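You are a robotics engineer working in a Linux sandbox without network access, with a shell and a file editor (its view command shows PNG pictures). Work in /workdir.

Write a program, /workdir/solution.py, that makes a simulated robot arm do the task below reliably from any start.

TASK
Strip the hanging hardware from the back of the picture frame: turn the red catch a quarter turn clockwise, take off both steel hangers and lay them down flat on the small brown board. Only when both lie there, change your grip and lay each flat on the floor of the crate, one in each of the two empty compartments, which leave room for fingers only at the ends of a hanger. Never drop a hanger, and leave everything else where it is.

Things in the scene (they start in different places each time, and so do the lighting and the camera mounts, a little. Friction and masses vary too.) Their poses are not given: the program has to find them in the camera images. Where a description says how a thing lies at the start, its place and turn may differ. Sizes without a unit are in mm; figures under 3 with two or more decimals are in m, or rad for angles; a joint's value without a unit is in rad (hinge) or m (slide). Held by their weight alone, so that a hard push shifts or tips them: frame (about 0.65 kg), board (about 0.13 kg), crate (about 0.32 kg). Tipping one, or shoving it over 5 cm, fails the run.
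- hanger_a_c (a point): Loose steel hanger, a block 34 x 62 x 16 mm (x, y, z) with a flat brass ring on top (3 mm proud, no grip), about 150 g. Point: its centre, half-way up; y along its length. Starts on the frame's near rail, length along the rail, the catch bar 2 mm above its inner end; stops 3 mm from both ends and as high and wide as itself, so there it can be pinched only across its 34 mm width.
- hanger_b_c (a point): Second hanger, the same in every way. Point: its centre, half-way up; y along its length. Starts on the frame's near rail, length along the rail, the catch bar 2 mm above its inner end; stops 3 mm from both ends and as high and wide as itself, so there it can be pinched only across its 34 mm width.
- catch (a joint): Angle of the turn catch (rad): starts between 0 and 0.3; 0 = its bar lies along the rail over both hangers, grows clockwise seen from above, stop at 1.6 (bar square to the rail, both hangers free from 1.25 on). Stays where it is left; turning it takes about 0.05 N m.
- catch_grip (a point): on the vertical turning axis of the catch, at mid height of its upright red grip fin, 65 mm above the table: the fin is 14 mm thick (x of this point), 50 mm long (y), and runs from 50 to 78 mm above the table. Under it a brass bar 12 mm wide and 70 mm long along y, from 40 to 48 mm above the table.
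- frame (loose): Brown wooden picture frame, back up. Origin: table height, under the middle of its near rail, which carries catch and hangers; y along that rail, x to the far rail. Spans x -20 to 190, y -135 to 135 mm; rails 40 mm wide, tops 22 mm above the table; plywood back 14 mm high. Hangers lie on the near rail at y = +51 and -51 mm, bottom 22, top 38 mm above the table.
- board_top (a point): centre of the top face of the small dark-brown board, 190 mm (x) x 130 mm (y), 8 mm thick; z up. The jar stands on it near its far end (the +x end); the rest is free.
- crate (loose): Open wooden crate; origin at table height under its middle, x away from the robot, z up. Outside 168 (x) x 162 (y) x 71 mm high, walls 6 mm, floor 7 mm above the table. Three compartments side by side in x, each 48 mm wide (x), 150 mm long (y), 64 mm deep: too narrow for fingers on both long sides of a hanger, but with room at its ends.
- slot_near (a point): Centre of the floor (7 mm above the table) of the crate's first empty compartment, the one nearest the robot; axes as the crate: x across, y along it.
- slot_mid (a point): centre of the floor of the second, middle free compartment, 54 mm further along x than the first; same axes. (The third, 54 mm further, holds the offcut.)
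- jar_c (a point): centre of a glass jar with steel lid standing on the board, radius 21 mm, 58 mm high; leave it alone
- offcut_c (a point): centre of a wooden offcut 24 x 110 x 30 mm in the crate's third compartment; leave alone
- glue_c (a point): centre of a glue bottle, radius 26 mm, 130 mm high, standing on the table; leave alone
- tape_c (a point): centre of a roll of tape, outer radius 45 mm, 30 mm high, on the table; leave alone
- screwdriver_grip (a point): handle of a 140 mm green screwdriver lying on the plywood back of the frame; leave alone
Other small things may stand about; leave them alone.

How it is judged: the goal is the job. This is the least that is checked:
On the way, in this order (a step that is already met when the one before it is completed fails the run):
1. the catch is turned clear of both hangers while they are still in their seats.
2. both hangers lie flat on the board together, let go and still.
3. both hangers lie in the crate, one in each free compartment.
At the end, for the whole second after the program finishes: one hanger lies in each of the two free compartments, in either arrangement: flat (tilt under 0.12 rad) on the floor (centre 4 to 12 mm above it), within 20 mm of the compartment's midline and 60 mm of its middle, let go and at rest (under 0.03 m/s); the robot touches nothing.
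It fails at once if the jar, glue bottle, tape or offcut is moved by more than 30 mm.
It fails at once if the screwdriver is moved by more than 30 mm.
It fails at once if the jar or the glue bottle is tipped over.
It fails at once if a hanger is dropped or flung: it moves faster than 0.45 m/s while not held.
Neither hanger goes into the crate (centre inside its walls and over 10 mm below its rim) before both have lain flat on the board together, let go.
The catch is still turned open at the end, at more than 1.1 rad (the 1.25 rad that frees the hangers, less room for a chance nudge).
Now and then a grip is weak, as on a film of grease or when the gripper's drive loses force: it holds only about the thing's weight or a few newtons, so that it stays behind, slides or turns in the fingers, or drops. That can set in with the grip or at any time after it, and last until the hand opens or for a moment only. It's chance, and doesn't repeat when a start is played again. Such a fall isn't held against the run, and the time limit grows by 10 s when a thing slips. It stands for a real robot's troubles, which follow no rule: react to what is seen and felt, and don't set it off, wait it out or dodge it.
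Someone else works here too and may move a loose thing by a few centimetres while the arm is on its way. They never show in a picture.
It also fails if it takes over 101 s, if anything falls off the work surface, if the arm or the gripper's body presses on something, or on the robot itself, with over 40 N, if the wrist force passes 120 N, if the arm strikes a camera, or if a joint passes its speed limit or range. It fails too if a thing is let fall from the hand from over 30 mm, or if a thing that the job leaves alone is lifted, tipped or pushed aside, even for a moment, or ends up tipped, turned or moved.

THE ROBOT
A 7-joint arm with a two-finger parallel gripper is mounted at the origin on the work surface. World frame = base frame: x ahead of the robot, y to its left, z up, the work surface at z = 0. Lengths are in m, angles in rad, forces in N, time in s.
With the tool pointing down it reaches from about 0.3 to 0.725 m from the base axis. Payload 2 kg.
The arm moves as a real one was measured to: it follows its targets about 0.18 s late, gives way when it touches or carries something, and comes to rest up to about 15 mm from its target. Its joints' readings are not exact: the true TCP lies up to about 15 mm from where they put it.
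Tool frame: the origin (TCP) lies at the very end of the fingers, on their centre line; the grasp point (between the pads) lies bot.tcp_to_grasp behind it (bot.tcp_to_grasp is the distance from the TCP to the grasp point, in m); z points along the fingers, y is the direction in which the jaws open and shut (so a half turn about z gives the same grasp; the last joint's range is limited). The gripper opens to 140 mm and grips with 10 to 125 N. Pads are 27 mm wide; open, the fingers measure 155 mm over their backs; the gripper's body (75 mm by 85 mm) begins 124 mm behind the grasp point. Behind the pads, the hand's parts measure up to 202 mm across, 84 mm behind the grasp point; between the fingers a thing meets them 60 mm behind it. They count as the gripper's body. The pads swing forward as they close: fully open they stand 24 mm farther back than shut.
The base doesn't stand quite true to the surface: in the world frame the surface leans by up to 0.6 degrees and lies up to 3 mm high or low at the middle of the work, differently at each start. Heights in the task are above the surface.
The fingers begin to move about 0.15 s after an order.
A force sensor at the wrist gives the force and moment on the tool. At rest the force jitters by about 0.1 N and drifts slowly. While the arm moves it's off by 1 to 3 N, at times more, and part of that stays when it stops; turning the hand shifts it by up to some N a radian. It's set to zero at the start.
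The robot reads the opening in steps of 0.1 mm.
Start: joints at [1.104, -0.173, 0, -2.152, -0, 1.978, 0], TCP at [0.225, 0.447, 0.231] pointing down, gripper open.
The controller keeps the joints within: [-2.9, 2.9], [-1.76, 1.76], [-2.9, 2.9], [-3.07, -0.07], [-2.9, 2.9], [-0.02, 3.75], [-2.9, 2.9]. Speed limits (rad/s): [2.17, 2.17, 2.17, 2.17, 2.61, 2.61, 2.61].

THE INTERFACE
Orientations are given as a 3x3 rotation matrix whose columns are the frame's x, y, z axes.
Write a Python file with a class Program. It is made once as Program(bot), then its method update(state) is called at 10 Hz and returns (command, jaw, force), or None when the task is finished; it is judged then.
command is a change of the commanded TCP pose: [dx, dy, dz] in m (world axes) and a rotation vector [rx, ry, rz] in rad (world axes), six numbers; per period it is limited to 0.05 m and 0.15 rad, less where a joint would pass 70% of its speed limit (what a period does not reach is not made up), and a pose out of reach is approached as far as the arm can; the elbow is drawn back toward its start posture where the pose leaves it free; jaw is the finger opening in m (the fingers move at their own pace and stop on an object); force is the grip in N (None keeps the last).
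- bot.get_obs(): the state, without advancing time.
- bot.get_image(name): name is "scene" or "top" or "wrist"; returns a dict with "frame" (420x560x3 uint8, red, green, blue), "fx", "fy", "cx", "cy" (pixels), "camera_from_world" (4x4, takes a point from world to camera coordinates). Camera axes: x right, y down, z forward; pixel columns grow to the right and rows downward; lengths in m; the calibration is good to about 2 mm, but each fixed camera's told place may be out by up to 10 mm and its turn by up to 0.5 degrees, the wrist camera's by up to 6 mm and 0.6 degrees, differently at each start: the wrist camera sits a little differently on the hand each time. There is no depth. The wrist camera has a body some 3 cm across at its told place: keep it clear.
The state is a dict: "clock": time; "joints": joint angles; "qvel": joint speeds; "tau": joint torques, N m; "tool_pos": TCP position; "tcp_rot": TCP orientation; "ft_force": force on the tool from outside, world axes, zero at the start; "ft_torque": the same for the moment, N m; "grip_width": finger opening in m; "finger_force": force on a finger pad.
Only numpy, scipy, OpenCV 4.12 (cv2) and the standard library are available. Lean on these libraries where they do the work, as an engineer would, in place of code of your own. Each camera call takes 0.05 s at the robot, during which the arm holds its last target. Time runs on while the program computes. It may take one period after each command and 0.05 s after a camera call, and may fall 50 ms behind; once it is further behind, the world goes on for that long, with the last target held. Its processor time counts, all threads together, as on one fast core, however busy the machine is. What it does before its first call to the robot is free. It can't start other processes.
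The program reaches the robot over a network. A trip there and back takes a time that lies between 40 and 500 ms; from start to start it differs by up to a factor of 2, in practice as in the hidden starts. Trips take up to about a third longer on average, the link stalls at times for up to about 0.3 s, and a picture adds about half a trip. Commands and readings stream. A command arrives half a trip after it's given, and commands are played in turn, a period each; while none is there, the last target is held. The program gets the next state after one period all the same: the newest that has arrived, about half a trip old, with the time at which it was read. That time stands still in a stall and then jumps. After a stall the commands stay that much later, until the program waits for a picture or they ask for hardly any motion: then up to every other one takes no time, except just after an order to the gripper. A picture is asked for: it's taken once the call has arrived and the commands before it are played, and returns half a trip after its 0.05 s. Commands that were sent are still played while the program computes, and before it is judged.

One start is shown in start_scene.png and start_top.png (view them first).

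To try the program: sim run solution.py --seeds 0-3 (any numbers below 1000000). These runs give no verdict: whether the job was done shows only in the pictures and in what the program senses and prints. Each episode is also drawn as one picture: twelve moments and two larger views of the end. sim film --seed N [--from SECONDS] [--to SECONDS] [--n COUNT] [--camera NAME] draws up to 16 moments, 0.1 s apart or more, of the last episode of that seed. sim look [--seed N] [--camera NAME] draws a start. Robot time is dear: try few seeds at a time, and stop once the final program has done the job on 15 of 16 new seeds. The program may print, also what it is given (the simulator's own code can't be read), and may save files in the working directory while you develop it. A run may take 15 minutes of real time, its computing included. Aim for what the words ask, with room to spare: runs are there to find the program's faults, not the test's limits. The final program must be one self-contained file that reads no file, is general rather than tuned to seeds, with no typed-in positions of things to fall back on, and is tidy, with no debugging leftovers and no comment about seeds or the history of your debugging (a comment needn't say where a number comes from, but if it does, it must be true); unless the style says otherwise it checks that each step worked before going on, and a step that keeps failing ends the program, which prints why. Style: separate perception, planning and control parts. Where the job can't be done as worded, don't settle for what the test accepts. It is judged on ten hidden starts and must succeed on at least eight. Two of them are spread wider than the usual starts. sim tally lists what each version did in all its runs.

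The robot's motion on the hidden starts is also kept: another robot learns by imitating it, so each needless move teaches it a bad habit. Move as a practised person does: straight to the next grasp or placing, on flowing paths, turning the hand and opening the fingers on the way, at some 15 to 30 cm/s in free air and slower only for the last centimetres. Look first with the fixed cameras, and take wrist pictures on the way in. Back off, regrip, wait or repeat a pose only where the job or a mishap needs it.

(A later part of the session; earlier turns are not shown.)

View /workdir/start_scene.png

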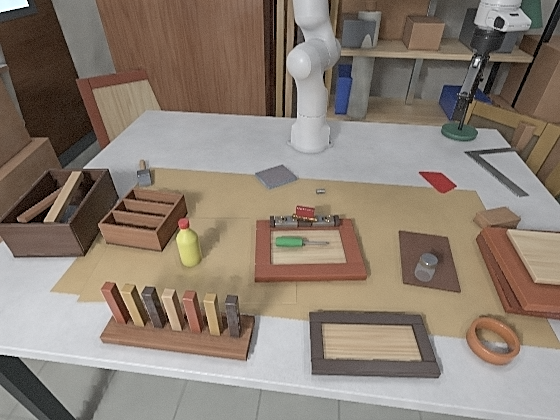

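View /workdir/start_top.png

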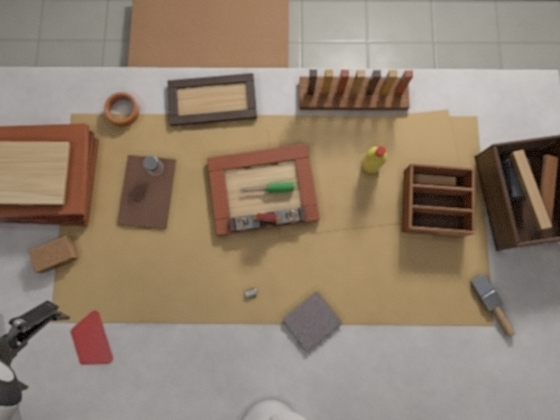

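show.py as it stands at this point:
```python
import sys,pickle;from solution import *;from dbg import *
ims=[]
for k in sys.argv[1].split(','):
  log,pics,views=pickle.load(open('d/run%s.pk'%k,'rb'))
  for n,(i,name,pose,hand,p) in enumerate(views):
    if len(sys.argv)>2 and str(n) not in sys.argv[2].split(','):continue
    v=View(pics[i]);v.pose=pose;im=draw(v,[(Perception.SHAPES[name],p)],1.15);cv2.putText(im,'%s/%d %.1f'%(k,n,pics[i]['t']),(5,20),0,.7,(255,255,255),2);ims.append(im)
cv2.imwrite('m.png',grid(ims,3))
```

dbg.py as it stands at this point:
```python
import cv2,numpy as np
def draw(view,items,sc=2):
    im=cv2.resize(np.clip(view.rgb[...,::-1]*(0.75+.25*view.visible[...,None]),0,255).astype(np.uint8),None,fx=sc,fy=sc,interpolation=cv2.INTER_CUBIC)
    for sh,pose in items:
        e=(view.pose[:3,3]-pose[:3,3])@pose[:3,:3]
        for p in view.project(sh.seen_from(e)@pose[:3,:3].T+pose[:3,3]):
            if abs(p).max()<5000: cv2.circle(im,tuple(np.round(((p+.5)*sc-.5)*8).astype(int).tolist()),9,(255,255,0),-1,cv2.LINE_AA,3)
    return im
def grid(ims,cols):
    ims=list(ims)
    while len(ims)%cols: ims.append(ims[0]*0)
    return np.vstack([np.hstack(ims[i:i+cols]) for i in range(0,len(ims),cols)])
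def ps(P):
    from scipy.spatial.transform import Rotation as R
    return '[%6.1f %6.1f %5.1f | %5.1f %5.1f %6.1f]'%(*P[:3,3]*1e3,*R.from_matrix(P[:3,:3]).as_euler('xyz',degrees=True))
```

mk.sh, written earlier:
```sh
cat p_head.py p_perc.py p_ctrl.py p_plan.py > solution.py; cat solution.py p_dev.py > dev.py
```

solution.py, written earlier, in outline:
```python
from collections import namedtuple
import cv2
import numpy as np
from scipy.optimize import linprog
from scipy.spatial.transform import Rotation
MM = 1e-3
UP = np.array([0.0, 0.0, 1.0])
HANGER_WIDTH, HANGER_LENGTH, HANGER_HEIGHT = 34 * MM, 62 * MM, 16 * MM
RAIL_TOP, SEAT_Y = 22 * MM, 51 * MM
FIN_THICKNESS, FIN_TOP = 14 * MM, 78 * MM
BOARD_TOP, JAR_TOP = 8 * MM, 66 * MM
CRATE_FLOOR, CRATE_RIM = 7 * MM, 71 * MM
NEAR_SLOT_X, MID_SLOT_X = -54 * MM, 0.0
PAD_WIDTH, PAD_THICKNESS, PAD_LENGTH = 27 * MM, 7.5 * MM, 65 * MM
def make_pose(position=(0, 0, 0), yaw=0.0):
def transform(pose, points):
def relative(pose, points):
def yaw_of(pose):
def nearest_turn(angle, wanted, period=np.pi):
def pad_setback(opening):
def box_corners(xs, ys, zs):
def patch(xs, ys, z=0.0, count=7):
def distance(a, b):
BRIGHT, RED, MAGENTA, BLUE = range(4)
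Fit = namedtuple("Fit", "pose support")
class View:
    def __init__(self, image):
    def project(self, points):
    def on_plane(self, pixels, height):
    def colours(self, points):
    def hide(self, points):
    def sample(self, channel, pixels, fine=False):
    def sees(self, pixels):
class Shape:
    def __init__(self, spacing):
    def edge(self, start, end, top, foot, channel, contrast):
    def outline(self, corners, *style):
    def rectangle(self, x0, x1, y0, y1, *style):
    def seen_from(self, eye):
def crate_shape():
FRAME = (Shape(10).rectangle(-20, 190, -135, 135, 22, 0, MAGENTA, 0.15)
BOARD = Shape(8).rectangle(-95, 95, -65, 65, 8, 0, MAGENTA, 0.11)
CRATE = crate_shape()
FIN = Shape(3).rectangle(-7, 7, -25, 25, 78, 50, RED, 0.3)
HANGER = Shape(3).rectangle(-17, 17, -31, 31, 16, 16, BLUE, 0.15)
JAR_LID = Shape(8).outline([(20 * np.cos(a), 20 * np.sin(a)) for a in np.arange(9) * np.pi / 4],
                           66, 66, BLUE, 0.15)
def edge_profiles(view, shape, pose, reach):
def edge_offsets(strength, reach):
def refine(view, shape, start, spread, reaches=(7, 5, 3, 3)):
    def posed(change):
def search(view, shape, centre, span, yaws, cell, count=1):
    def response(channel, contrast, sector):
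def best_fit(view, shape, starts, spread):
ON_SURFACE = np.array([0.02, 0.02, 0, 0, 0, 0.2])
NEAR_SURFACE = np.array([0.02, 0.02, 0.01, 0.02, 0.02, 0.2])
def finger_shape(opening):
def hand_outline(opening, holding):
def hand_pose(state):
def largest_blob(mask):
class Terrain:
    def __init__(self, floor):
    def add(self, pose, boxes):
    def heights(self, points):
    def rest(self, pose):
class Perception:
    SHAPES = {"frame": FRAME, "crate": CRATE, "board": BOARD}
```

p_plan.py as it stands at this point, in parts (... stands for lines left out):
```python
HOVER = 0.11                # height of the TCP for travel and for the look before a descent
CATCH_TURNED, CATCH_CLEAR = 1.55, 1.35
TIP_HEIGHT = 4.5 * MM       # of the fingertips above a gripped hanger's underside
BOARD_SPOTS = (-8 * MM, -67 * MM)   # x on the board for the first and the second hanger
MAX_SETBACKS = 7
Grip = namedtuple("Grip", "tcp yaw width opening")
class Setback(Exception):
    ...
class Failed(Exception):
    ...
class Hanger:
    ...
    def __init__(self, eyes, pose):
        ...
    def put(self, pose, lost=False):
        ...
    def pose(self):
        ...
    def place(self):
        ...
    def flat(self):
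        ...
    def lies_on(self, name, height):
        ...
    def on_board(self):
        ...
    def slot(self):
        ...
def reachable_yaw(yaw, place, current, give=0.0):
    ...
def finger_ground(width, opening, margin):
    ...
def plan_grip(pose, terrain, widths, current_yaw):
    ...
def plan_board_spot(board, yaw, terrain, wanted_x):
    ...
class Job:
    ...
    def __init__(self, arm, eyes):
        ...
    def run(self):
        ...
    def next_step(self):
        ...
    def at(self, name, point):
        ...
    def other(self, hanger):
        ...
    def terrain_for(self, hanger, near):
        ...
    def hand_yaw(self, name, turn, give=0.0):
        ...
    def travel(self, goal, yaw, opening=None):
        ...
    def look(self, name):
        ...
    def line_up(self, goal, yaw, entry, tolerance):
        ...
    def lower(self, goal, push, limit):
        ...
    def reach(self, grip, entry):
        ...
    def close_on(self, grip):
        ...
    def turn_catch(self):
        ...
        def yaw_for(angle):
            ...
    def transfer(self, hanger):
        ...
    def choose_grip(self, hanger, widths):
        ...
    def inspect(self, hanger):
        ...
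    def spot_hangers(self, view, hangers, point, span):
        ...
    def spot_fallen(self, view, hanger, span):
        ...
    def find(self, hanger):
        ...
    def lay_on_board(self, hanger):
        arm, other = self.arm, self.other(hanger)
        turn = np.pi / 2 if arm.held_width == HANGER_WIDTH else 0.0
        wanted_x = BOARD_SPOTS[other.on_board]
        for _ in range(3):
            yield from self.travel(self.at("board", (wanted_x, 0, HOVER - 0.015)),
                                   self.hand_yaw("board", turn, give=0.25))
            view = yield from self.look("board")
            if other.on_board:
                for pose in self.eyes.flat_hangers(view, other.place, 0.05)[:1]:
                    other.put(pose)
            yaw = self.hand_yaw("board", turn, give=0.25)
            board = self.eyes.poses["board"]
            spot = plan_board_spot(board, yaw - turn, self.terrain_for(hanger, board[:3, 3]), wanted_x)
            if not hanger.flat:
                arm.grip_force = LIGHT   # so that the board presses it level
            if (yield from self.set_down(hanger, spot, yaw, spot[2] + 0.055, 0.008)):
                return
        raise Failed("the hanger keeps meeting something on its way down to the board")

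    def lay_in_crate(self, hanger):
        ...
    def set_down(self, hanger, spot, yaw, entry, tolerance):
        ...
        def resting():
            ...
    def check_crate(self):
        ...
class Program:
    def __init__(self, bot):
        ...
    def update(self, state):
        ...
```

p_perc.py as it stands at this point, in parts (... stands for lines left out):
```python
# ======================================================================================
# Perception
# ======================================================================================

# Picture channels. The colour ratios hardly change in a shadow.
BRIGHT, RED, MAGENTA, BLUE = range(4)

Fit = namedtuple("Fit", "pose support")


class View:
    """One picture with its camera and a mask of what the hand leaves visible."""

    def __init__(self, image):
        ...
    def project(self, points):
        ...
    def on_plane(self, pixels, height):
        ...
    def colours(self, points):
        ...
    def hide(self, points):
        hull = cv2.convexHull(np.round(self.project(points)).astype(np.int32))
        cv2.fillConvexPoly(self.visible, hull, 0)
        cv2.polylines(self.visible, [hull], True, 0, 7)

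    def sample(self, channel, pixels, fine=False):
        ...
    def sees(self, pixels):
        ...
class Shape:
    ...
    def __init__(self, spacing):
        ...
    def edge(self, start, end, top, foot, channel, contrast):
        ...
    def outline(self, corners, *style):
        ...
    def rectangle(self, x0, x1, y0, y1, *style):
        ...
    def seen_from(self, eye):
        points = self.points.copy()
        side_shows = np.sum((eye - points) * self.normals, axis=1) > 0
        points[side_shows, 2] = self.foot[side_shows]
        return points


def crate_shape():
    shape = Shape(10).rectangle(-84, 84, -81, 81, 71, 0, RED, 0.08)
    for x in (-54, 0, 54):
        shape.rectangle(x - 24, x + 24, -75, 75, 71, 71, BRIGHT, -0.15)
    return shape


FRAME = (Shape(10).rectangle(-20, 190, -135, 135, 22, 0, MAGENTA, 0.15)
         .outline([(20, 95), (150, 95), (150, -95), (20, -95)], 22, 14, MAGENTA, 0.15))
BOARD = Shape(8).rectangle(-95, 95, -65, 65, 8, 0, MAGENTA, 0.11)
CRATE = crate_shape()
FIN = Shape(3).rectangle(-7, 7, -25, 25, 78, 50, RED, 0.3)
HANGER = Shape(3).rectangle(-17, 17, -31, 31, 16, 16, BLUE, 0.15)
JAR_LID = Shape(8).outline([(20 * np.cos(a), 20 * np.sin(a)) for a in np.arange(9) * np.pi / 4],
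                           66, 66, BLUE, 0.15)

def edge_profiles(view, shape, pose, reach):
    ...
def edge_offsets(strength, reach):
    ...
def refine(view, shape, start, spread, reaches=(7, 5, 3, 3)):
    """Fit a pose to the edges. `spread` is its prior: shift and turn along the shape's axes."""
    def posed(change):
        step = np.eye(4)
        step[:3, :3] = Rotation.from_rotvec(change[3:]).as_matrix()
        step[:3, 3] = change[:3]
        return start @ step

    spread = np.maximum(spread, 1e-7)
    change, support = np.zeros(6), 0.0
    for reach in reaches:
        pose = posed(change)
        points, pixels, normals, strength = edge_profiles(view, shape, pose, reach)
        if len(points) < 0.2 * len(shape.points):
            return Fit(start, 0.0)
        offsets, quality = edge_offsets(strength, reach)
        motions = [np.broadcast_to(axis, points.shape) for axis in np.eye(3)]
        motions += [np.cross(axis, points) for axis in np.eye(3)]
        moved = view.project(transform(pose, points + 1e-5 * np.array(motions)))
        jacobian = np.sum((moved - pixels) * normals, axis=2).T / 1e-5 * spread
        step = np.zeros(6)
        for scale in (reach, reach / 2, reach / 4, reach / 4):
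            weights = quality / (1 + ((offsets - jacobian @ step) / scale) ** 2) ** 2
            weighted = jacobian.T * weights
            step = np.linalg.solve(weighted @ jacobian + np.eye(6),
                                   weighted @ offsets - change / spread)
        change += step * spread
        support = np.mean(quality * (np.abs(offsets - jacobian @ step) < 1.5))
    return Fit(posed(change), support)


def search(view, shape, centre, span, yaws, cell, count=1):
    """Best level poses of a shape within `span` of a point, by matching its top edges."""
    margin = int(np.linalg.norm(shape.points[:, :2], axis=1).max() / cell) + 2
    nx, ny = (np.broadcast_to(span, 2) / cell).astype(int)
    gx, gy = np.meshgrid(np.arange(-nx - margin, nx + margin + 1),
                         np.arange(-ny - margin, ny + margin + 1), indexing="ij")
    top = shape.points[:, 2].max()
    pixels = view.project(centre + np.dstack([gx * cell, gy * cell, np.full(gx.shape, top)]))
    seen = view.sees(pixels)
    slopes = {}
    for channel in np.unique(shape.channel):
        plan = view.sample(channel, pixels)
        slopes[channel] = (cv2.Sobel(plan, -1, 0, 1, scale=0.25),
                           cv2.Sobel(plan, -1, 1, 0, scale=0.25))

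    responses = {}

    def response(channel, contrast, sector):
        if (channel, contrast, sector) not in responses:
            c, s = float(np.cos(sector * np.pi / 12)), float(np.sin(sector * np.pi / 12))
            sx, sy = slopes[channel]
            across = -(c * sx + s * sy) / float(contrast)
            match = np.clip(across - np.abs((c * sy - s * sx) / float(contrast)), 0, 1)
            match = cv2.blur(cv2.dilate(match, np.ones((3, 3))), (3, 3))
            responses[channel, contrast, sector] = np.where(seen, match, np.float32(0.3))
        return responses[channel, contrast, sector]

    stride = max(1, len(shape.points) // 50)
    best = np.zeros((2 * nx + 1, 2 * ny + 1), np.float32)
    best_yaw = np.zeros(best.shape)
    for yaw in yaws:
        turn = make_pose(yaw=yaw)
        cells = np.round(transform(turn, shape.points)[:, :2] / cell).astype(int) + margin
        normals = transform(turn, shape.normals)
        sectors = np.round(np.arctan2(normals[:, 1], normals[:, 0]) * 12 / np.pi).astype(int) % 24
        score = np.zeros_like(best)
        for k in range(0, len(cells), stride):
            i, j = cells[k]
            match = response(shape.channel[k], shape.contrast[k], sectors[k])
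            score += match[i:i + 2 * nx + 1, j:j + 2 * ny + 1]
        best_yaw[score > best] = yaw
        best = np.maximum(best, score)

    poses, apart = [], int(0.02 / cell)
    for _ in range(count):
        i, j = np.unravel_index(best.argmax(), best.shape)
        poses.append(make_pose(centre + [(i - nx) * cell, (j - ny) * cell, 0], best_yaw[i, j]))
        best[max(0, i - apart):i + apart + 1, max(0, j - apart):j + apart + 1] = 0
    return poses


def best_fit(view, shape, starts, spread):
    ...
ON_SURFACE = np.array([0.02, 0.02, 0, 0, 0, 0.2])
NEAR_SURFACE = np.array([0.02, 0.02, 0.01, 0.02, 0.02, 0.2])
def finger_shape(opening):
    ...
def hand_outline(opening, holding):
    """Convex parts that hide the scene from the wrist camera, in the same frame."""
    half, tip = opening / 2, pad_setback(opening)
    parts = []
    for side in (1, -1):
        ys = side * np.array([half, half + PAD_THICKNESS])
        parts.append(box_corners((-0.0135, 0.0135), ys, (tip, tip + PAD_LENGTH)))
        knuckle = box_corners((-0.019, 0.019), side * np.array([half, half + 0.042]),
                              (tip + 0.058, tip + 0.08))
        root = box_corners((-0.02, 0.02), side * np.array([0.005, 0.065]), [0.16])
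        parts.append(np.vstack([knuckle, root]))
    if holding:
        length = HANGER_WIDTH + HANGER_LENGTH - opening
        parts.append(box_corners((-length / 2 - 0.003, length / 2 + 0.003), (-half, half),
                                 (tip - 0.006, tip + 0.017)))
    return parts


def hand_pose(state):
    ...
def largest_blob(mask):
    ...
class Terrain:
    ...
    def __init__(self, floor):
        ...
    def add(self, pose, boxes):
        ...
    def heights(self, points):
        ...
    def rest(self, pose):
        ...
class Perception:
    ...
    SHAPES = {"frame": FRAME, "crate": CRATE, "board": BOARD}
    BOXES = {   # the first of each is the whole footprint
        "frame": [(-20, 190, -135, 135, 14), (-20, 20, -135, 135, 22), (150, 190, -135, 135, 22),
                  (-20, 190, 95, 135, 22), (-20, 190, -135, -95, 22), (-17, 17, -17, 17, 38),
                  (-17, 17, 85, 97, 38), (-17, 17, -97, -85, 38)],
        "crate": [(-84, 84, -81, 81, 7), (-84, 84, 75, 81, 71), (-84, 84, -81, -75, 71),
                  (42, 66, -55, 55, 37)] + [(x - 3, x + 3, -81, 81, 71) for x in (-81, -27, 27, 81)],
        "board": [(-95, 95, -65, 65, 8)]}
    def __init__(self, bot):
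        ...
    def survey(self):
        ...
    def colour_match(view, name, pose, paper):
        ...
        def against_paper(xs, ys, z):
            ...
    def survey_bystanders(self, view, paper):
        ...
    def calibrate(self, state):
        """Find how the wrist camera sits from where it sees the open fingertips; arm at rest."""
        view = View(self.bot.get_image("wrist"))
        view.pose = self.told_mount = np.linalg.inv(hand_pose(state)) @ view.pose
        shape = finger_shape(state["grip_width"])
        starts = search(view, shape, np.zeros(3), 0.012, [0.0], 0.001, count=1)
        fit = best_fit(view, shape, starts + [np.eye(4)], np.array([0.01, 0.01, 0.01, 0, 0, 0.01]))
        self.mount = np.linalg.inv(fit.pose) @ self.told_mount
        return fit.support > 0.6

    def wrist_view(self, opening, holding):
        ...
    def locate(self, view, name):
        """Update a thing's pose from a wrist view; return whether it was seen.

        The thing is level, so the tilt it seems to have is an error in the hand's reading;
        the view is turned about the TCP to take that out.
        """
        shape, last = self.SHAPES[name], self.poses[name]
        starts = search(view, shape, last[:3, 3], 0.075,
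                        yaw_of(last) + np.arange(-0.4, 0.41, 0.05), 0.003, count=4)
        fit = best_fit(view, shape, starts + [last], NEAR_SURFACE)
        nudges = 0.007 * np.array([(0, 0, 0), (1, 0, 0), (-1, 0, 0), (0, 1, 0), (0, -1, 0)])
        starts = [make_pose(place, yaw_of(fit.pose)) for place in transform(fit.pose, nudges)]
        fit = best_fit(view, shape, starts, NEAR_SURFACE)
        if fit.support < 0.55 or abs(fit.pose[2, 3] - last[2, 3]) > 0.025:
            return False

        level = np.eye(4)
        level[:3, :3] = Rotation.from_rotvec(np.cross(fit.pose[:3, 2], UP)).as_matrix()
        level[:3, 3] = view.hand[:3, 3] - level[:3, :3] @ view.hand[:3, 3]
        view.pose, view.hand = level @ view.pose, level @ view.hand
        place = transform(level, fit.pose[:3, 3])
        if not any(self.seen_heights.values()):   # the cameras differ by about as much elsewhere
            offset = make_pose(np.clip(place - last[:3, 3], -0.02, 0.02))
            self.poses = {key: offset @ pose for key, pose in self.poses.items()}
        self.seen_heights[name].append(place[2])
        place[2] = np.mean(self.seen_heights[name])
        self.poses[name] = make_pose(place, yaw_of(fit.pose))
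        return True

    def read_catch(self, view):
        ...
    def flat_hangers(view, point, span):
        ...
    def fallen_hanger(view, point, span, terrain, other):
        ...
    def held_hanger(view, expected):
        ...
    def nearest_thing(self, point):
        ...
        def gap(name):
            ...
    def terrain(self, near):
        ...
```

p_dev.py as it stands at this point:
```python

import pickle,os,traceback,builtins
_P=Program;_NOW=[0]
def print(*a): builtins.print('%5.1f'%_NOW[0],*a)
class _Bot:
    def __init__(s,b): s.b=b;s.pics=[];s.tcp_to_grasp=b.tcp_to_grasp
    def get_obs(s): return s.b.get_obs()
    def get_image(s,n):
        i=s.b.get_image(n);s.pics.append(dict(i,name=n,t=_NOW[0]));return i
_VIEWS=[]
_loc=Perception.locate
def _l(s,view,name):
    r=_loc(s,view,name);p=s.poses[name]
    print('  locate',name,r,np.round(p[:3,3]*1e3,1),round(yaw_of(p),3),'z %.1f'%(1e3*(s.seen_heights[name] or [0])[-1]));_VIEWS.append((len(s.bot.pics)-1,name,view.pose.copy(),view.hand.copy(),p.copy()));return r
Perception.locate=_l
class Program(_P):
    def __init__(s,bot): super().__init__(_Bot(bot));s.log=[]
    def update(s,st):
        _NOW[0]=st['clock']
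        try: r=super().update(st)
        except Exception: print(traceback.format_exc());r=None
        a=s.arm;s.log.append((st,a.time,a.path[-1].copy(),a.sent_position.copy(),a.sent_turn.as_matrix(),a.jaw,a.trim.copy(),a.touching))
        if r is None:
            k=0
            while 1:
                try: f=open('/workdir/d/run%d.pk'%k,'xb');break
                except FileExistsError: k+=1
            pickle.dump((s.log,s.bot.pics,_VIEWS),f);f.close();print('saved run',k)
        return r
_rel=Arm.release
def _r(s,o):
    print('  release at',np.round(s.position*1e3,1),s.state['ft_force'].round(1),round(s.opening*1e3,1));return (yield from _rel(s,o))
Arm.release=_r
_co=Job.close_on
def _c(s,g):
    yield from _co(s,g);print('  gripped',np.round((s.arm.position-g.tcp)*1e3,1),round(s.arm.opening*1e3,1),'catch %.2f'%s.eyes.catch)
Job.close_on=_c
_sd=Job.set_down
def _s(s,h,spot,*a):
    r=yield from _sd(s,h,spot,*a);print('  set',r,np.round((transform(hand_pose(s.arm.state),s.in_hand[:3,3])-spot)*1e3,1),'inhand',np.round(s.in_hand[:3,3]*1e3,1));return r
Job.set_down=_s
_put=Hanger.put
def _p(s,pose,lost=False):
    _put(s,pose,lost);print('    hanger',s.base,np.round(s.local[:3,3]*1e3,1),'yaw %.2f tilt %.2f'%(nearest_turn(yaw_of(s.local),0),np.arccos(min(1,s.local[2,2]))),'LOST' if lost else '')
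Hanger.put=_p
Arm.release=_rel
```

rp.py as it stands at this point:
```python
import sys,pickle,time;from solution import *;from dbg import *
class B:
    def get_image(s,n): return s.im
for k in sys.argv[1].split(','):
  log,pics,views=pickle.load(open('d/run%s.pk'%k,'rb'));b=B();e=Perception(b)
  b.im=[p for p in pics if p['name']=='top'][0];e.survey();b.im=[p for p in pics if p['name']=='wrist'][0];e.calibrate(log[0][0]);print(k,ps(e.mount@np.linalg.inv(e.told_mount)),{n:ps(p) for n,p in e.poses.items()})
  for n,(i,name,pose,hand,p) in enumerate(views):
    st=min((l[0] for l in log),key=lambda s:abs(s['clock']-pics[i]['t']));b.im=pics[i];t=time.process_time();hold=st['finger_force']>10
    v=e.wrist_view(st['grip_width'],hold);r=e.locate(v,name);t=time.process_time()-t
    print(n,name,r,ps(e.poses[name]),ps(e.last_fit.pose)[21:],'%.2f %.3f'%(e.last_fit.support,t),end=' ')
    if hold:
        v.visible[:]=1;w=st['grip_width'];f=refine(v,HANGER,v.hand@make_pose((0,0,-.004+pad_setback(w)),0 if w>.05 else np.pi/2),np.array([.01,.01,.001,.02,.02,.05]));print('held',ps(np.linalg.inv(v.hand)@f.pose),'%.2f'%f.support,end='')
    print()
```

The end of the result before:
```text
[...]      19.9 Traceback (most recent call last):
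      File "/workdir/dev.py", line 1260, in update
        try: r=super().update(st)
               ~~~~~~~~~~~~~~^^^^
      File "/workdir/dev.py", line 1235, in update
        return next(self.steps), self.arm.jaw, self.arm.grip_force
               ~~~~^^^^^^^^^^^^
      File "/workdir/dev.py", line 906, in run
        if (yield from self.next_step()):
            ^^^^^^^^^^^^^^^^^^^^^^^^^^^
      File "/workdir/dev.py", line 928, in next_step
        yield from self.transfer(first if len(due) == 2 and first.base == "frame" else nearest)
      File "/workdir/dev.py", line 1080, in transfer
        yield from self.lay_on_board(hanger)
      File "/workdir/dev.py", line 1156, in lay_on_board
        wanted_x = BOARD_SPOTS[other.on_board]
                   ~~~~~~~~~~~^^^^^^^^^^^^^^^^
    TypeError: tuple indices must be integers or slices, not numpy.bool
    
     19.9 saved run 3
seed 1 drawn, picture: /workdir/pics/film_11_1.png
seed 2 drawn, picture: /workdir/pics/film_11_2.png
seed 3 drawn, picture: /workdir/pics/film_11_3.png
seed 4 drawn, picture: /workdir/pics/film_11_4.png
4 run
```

```bash
cd /workdir; sed -i 's/BOARD_SPOTS\[other.on_board\]/BOARD_SPOTS[1 if other.on_board else 0]/' p_plan.py; sh mk.sh; python3 show.py 4,5,3 0,1,3
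```

View /workdir/m.png

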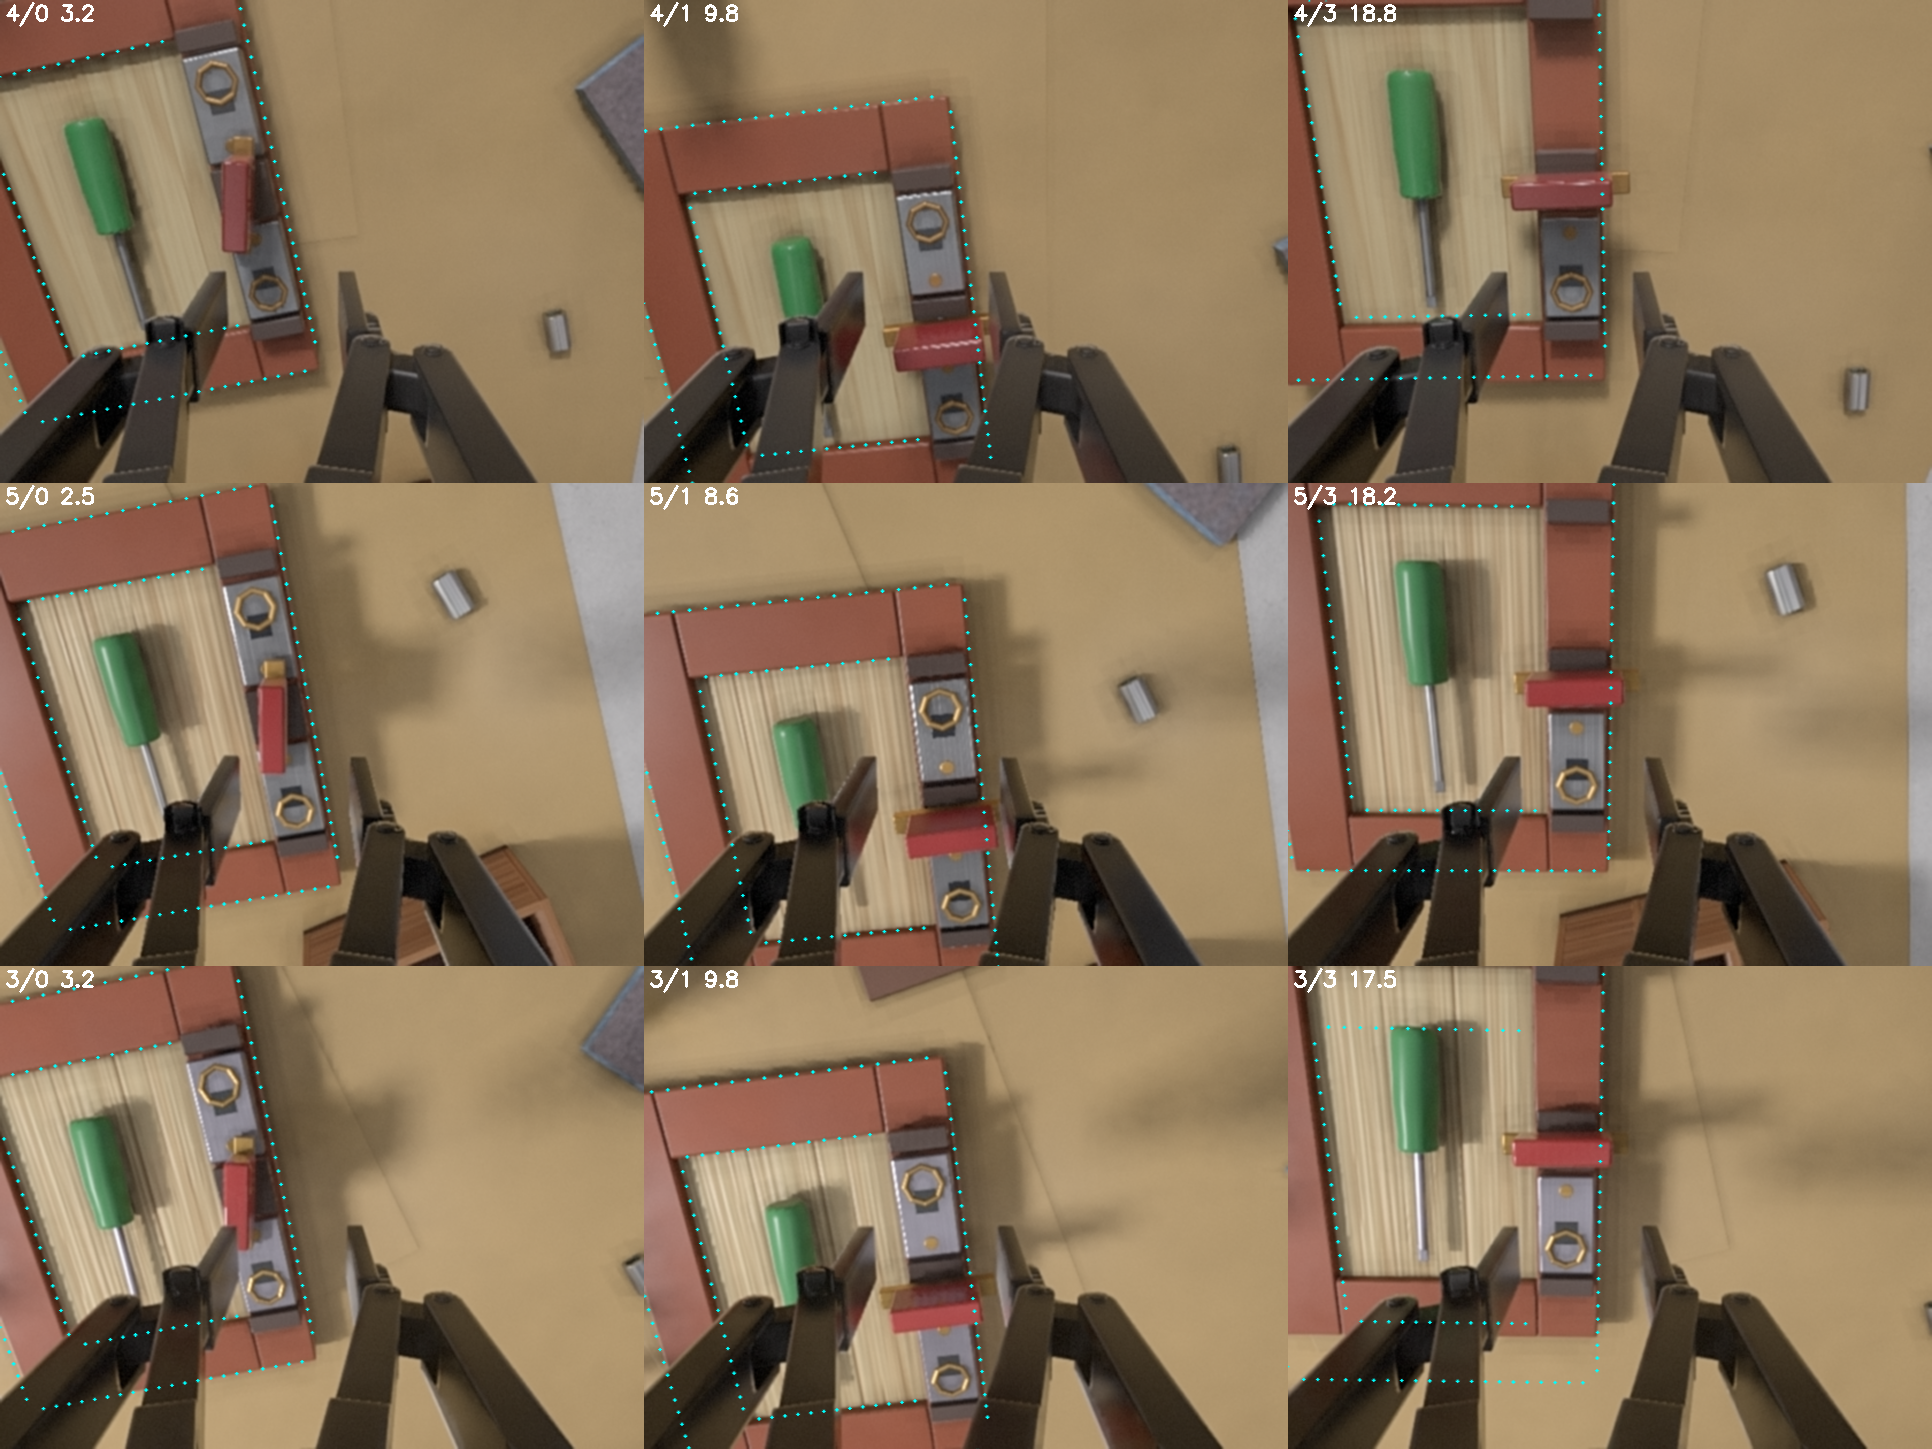

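```bash
cd /workdir; mkdir -p lk; mv pics/look_* lk/; for s in $(seq 100 179); do sim look --seed $s --camera wrist >/dev/null; done; cat > t7.py <<'E'
import glob,pickle;from solution import *;from dbg import *
np.set_printoptions(precision=2,suppress=True,linewidth=200)
D=pickle.load(open('d/start1.pk','rb'));d=D['wrist']
class B:
    def get_image(s,n): return d
R=[]
for f in glob.glob('pics/look_*'):
    d['frame']=cv2.imread(f)[...,::-1].copy();e=Perception(B());ok=e.calibrate(D['st']);X=e.told_mount@np.linalg.inv(e.mount);R.append([*X[:3,3]*1e3,np.degrees(yaw_of(X)),ok])
R=np.array(R);print(R.mean(0),R.std(0),R.min(0),R.max(0));print(np.sort(R[:,2]))
E
python3 t7.py
```

```text
[-0.22  1.41  0.65 -0.05  0.99] [2.73 2.65 2.59 0.25 0.11] [-6.01 -6.44 -5.23 -0.68  0.  ] [6.06 7.07 6.08 0.46 1.  ]
[-5.23 -4.71 -4.17 -3.97 -3.62 -3.52 -3.52 -2.83 -2.56 -2.19 -2.04 -2.   -1.99 -1.97 -1.82 -1.73 -1.61 -1.58 -1.45 -1.29 -1.24 -1.23 -0.97 -0.96 -0.86 -0.85 -0.75 -0.71 -0.63 -0.52 -0.39 -0.37 -0.32
  0.    0.11  0.16  0.44  0.48  0.7   0.75  0.77  0.94  1.04  1.25  1.41  1.43  1.5   1.59  1.63  1.77  1.81  1.94  2.    2.02  2.05  2.43  2.44  2.47  2.51  2.56  2.58  2.65  2.7   2.96  3.18  3.23
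  3.26  3.36  3.37  3.46  3.48  3.53  3.74  4.02  4.09  4.2   5.61  5.69  5.93  6.08]
```

```bash
cd /workdir; cat > t8.py <<'E'
import glob,pickle;from solution import *;from dbg import *
ims=[]
for k,n in((4,3),(5,3),(3,3),(2,3),(1,3),(4,1)):
    log,pics,views=pickle.load(open('d/run%s.pk'%k,'rb'));i,name,pose,hand,p=views[n];v=View(pics[i]);v.pose=pose
    Y,X=np.meshgrid(np.arange(.15,.05,-.00025)*(1 if n==3 and k in(4,5,3) or k==7 else -1),np.arange(.07,-.035,-.00025))
    px=v.project(transform(p,np.dstack([X,Y,X*0+.022])));ims.append(cv2.remap(pics[i]['frame'][...,::-1].copy(),px.astype('f'),None,cv2.INTER_CUBIC))
D=pickle.load(open('d/start1.pk','rb'));d=D['wrist']
class B:
    def get_image(s,n): return d
for f in glob.glob('pics/look_*'):
    d['frame']=cv2.imread(f)[...,::-1].copy();e=Perception(B())
    if not e.calibrate(D['st']):
        v=View(d);v.pose=e.mount;ims.append(cv2.resize(draw(v,[(finger_shape(.14),np.eye(4))]),(400,420)));cv2.imwrite('m2.png',draw(v,[(finger_shape(.14),np.eye(4))]))
cv2.imwrite('m.png',grid(ims[:6],3))
E
python3 t8.py
```

View /workdir/m.png

View /workdir/m2.png

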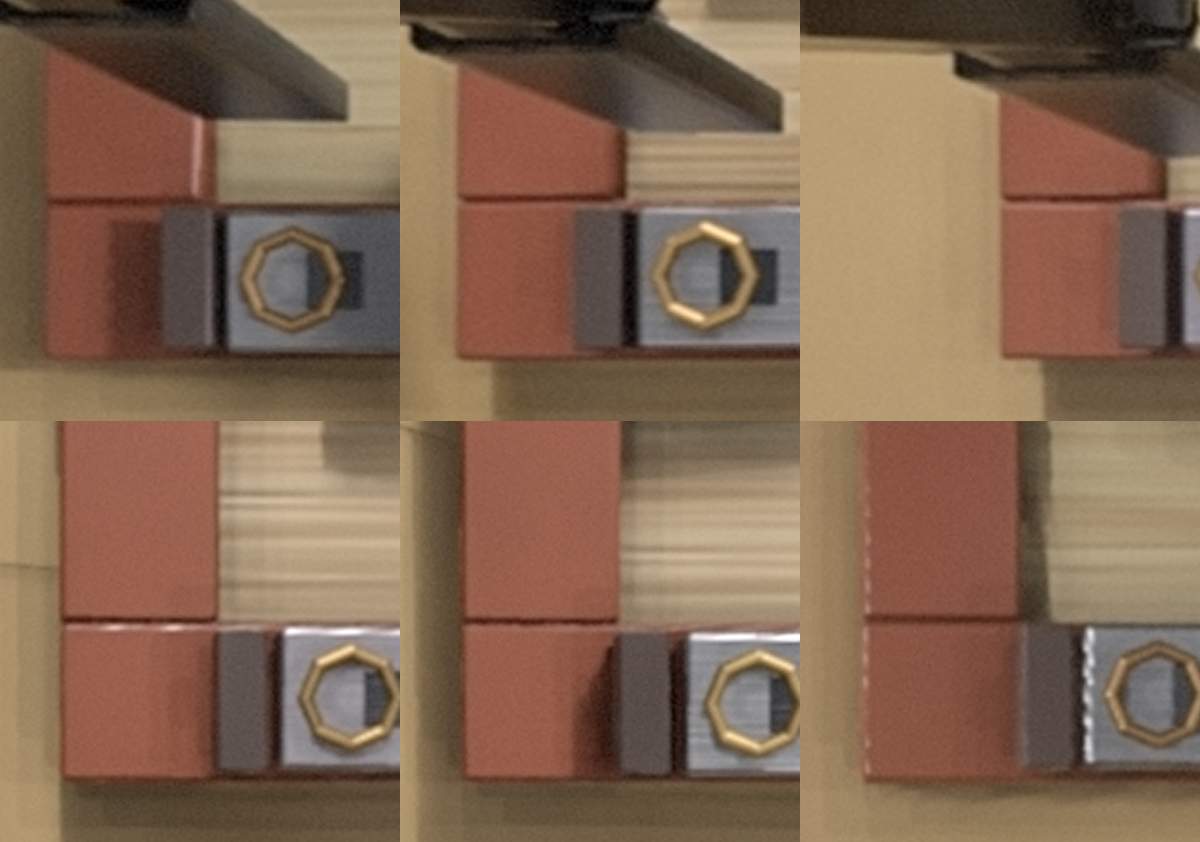

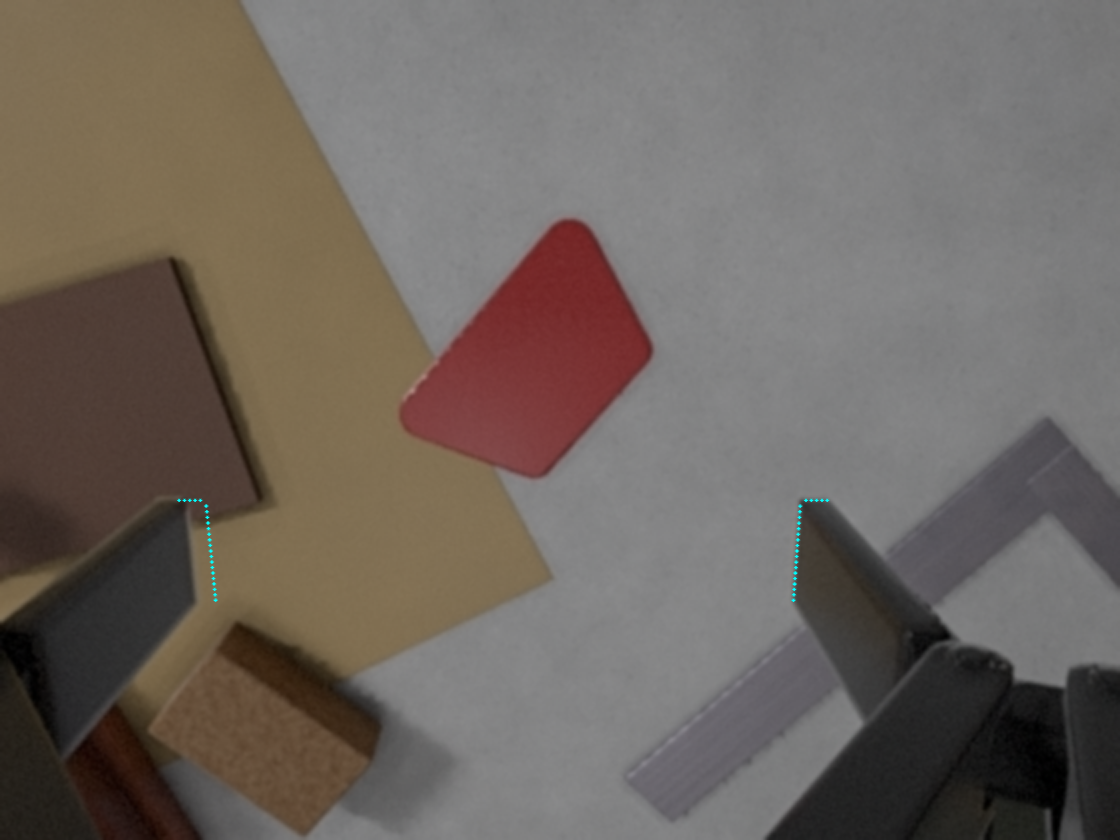

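```bash
cd /workdir; python3 - <<'E'
s=open('p_perc.py').read()
a=s.index("FRAME = (Shape");b=s.index("BOARD = Shape")
s=s[:a]+"FRAME = frame_shape()\n"+s[b:]
s=s.replace('''def crate_shape():''','''def frame_shape():
    shape = Shape(10).rectangle(-20, 190, -135, 135, 22, 0, MAGENTA, 0.15)
    shape.outline([(20, 95), (150, 95), (150, -95), (20, -95)], 22, 14, MAGENTA, 0.15)
    shape.spacing = 3   # the ends of the near rail and its stops count most
    for side in (1, -1):
        shape.edge((20 * side, 135 * side), (-20 * side, 135 * side), 22, 0, MAGENTA, 0.15)
        shape.edge((17 * side, 97 * side), (-17 * side, 97 * side), 38, 22, RED, -0.12)
    return shape


def crate_shape():''')
s=s.replace("    top = shape.points[:, 2].max()\n","    top = np.median(shape.points[:, 2])\n")
s=s.replace("    stride = max(1, len(shape.points) // 50)\n","    used = np.flatnonzero(shape.points[:, 2] == top)\n    used = used[::max(1, len(used) // 50)]\n").replace("for k in range(0, len(cells), stride):","for k in used:")
s=s.replace("True, 0, 7)","True, 0, 3)")
s=s.replace('''box_corners((-0.019, 0.019), side * np.array([half, half + 0.042]),
                              (tip + 0.058, tip + 0.08))''','''box_corners((-0.0145, 0.0145), side * np.array([half, half + 0.042]),
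                              (tip + 0.06, tip + 0.08))''').replace("box_corners((-0.02, 0.02), side * np.array([0.005, 0.065]), [0.16])","box_corners((-0.018, 0.018), side * np.array([0.005, 0.065]), [0.16])")
s=s.replace('''Fit = namedtuple("Fit", "pose support")''','''# support: the share of the visible edges that were found; weight: 1 / variance of the height
Fit = namedtuple("Fit", "pose support weight", defaults=[0.0])''')
s=s.replace('''            step = np.linalg.solve(weighted @ jacobian + np.eye(6),
                                   weighted @ offsets - change / spread)''','''            covariance = np.linalg.inv(weighted @ jacobian + np.eye(6))
            step = covariance @ (weighted @ offsets - change / spread)''')
s=s.replace("return Fit(posed(change), support)","return Fit(posed(change), support, 1 / (covariance[2, 2] * spread[2] ** 2))")
s=s.replace('''        self.seen_heights[name].append(place[2])
        place[2] = np.mean(self.seen_heights[name])
        self.poses[name] = make_pose(place, yaw_of(fit.pose))
''','''        self.seen_heights[name].append((place[2], fit.weight))
        heights, weights = zip(*self.seen_heights[name])
        place[2] = np.average(heights, weights=weights)
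        self.poses[name] = refine(view, shape, make_pose(place, yaw_of(fit.pose)), ON_SURFACE,
                                  reaches=(5, 3)).pose
''')
s=s.replace('''        starts = search(view, shape, np.zeros(3), 0.012, [0.0], 0.001, count=1)
        fit = best_fit(view, shape, starts + [np.eye(4)], np.array([0.01, 0.01, 0.01, 0, 0, 0.01]))''','''        starts = [search(view, shape, depth * UP, 0.012, [0.0], 0.001)[0]
                  for depth in np.arange(-6, 7, 2) * MM]
        fit = best_fit(view, shape, starts, np.array([0.01, 0.01, 0.01, 0, 0, 0.01]))''')
s=s.replace("        if fit.support < 0.55 or","        self.last_fit = fit\n        if fit.support < 0.55 or")
open('p_perc.py','w').write(s)
s=open('p_dev.py').read()
s=s.replace("(s.seen_heights[name] or [0])[-1]))","(s.seen_heights[name] or [[0]])[-1][0]),'sup %.2f'%s.last_fit.support)")
open('p_dev.py','w').write(s)
s=open('rp.py').read()
s=s.replace("'%.2f %.3f'%(e.last_fit.support,t)","'%.2f %.3f z %.1f sd %.2f'%(e.last_fit.support,t,1e3*(e.seen_heights[name] or [[0]])[-1][0],1e3/np.sqrt(e.last_fit.weight+1))")
open('rp.py','w').write(s)
E
sh mk.sh; sed -i 's/,ok\])/,ok])/' t7.py; python3 t7.py | head -1; python3 rp.py 0,1,2,3,4,5 | cut -c1-150
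```

```text
[-0.27  1.37  0.78 -0.04  1.  ] [2.71 2.64 2.73 0.25 0.  ] [-6.01 -6.44 -5.24 -0.68  1.  ] [6.06 7.07 6.47 0.46 1.  ]
0 [  -2.8    2.9  -2.6 |   0.0  -0.0   -0.4] {'frame': '[ 536.2  -42.7  -0.0 |   0.0   0.0    9.9]', 'crate': '[ 462.7  290.2  -0.0 |  -0.0  -0.0   11
0 frame True [ 551.5  -62.3   1.5 |  -0.0  -0.0   10.1] |  -2.5  -0.2   10.1] 0.91 0.037 z 1.5 sd 0.69 
1 frame True [ 553.2  -70.5   1.4 |  -0.0   0.0   11.8] |  -1.2  -0.1   11.8] 0.78 0.041 z 1.2 sd 1.06 
2 board True [ 573.9 -428.7   0.2 |  -0.0   0.0   -5.3] |  -1.1   0.6   -5.3] 0.84 0.029 z 0.2 sd 0.50 held [   1.4    0.9  -3.6 |   0.1  -0.2   90.4]
3 frame True [ 554.5  -69.2   1.4 |  -0.0   0.0   11.9] |  -1.9  -0.3   11.9] 0.89 0.034 z 1.0 sd 1.74 
4 board True [ 571.5 -427.9  -0.4 |  -0.0   0.0   -5.3] |  -1.2  -0.5   -5.1] 0.87 0.029 z -2.3 sd 0.95 held [   1.8    1.1  -4.8 |   2.6  -0.0   89.6
5 board True [ 574.2 -430.8  -0.3 |  -0.0   0.0   -5.0] |  -0.2   0.5   -5.1] 0.92 0.029 z -0.1 sd 1.10 
6 crate True [ 479.2  276.8  -3.1 |  -0.0  -0.0   11.7] |  -0.3  -1.7   11.6] 0.85 0.030 z -3.1 sd 1.02 held [  -1.6    0.0  -1.3 |  -0.2   1.0    1.0
1 [  -3.3   -2.6  -3.4 |   0.0   0.0   -0.3] {'frame': '[ 457.0  -97.0  -0.0 |   0.0   0.0  -11.4]', 'crate': '[ 496.7 -398.9  -0.0 |   0.0  -0.0    2
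0 frame True [ 458.9 -105.5   3.1 |  -0.0  -0.0  -10.8] |  -1.3  -0.7  -10.8] 0.90 0.039 z 3.1 sd 0.62 
1 frame True [ 463.0 -106.0   2.8 |  -0.0   0.0  -10.9] |  -1.3  -1.5  -10.9] 0.90 0.036 z 2.5 sd 0.62 
2 board True [ 588.3  267.5   5.6 |  -0.0  -0.0   -1.4] |  -0.1  -0.1   -1.4] 0.95 0.030 z 5.6 sd 0.86 held [   1.7    0.2  -4.6 |   1.9  -0.0   90.5]
3 frame True [ 460.6 -108.0   2.2 |  -0.0   0.0  -10.9] |  -0.2  -1.5  -10.9] 0.86 0.036 z 1.0 sd 0.63 
4 board True [ 589.2  268.3   6.1 |  -0.0  -0.0   -1.4] |   0.1  -0.1   -1.4] 0.82 0.028 z 8.3 sd 1.75 held [   2.0    0.1  -4.8 |   2.2  -0.1   89.9]
5 board True [ 586.3  267.0   5.3 |   0.0   0.0   -1.4] |  -0.4  -1.1   -1.4] 0.95 0.030 z 4.0 sd 0.97 
6 crate True [ 490.7 -408.3   0.5 |  -0.0  -0.0    3.8] |  -1.5  -0.8    3.8] 0.98 0.033 z 0.5 sd 0.50 held [  -1.1    0.3  -0.1 |   0.1  -1.3    1.3]
7 board True [ 589.5  275.8   3.9 |  -0.0   0.0   -4.2] |  -0.7  -1.7   -4.2] 0.92 0.030 z 3.0 sd 0.49 
8 crate True [ 491.1 -409.6   1.5 |  -0.0   0.0    3.7] |  -1.0   0.3    3.7] 0.87 0.033 z 2.0 sd 0.32 held [  -3.8    0.7  -1.6 |   0.2   1.4    0.6]
9 crate True [ 490.3 -410.1   1.3 |  -0.0   0.0    3.6] |  -1.0   0.2    3.7] 0.99 0.035 z 1.2 sd 0.24 
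2 [   0.2   -1.2  -4.3 |   0.0   0.0   -0.0] {'frame': '[ 455.6 -106.7  -0.0 |   0.0   0.0    1.7]', 'crate': '[ 398.8 -400.4   0.0 |   0.0   0.0   -4
0 frame True [ 460.5 -106.8  -2.4 |  -0.0  -0.0    2.2] |  -2.2  -0.9    2.2] 0.85 0.034 z -2.4 sd 0.66 
1 frame True [ 461.8 -107.2  -2.6 |  -0.0   0.0    2.3] |  -1.8  -1.3    2.2] 0.87 0.034 z -2.8 sd 0.72 
2 board True [ 508.7  314.6  -1.4 |  -0.0  -0.0   -4.1] |  -0.0  -0.1   -4.1] 0.90 0.030 z -1.4 sd 0.90 held [   1.7    0.1  -4.9 |   2.2  -0.1   90.1
3 frame True [ 459.7 -107.5  -2.8 |  -0.0   0.0    2.2] |  -1.6  -1.4    2.2] 0.83 0.035 z -3.1 sd 0.66 
3 [   1.0   -1.2   2.7 |   0.0  -0.0   -0.5] {'frame': '[ 556.5 -108.7  -0.0 |   0.0   0.0  -10.0]', 'crate': '[ 489.4  352.4  -0.0 |  -0.0   0.0   -8
0 frame True [ 571.7 -116.6   3.8 |  -0.0  -0.0   -9.4] |  -1.9  -0.3   -9.4] 0.83 0.037 z 3.8 sd 0.80 
1 frame True [ 571.0 -123.3   3.5 |   0.0   0.0   -8.7] |  -0.2  -1.0   -8.7] 0.75 0.036 z 2.6 sd 1.49 
2 board True [ 468.9 -363.8   3.9 |  -0.0  -0.0    2.8] |  -0.6  -0.0    2.8] 0.87 0.030 z 3.9 sd 0.75 held [   1.7    0.0  -4.2 |   1.6  -0.1   90.4]
3 frame True [ 572.9 -121.5   3.5 |  -0.0   0.0   -8.8] |  -1.5  -0.9   -8.8] 0.89 0.036 z 2.7 sd 2.24 
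4 [  -2.8    2.9  -2.6 |   0.0  -0.0   -0.3] {'frame': '[ 536.2  -42.7  -0.0 |   0.0   0.0    9.9]', 'crate': '[ 462.7  290.2  -0.0 |  -0.0  -0.0   11
0 frame True [ 549.6  -62.4   1.8 |  -0.0  -0.0   10.3] |  -2.8  -0.9   10.3] 0.88 0.035 z 1.8 sd 0.71 
1 frame True [ 552.5  -66.8   1.9 |  -0.0  -0.0   11.0] |  -1.5   0.1   11.0] 0.72 0.037 z 2.2 sd 0.96 
2 board True [ 572.7 -428.6  -0.7 |  -0.0   0.0   -5.3] |  -1.3   0.2   -5.3] 0.83 0.030 z -0.7 sd 0.44 held [   4.1    0.3  -4.0 |   0.3  -0.5   90.2
3 frame True [ 555.1  -65.7   2.0 |  -0.0  -0.0   11.5] |  -2.3  -1.1   11.5] 0.91 0.035 z 2.0 sd 0.67 
5 [  -4.4   -2.5  -0.6 |  -0.0   0.0    0.3] {'frame': '[ 469.4   85.4  -0.0 |  -0.0   0.0   -9.5]', 'crate': '[ 423.5  334.8  -0.0 |  -0.0   0.0    6
0 frame True [ 467.8   77.8  -0.9 |  -0.0   0.0   -8.7] |  -0.7  -0.8   -8.7] 0.81 0.036 z -0.9 sd 0.48 
1 frame True [ 470.0   77.9   0.5 |   0.0   0.0   -8.8] |  -1.2   1.2   -8.7] 0.77 0.038 z 5.9 sd 0.95 
2 board True [ 512.2 -344.5  -3.5 |  -0.0  -0.0   -6.6] |  -0.6  -0.7   -6.6] 0.89 0.029 z -3.5 sd 0.46 held [   2.9    0.3  -3.8 |  -0.1  -0.3   91.0
3 frame True [ 468.3   79.2   0.5 |  -0.0  -0.0   -9.2] |  -1.0  -1.0   -9.2] 0.95 0.036 z 0.5 sd 0.60
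```

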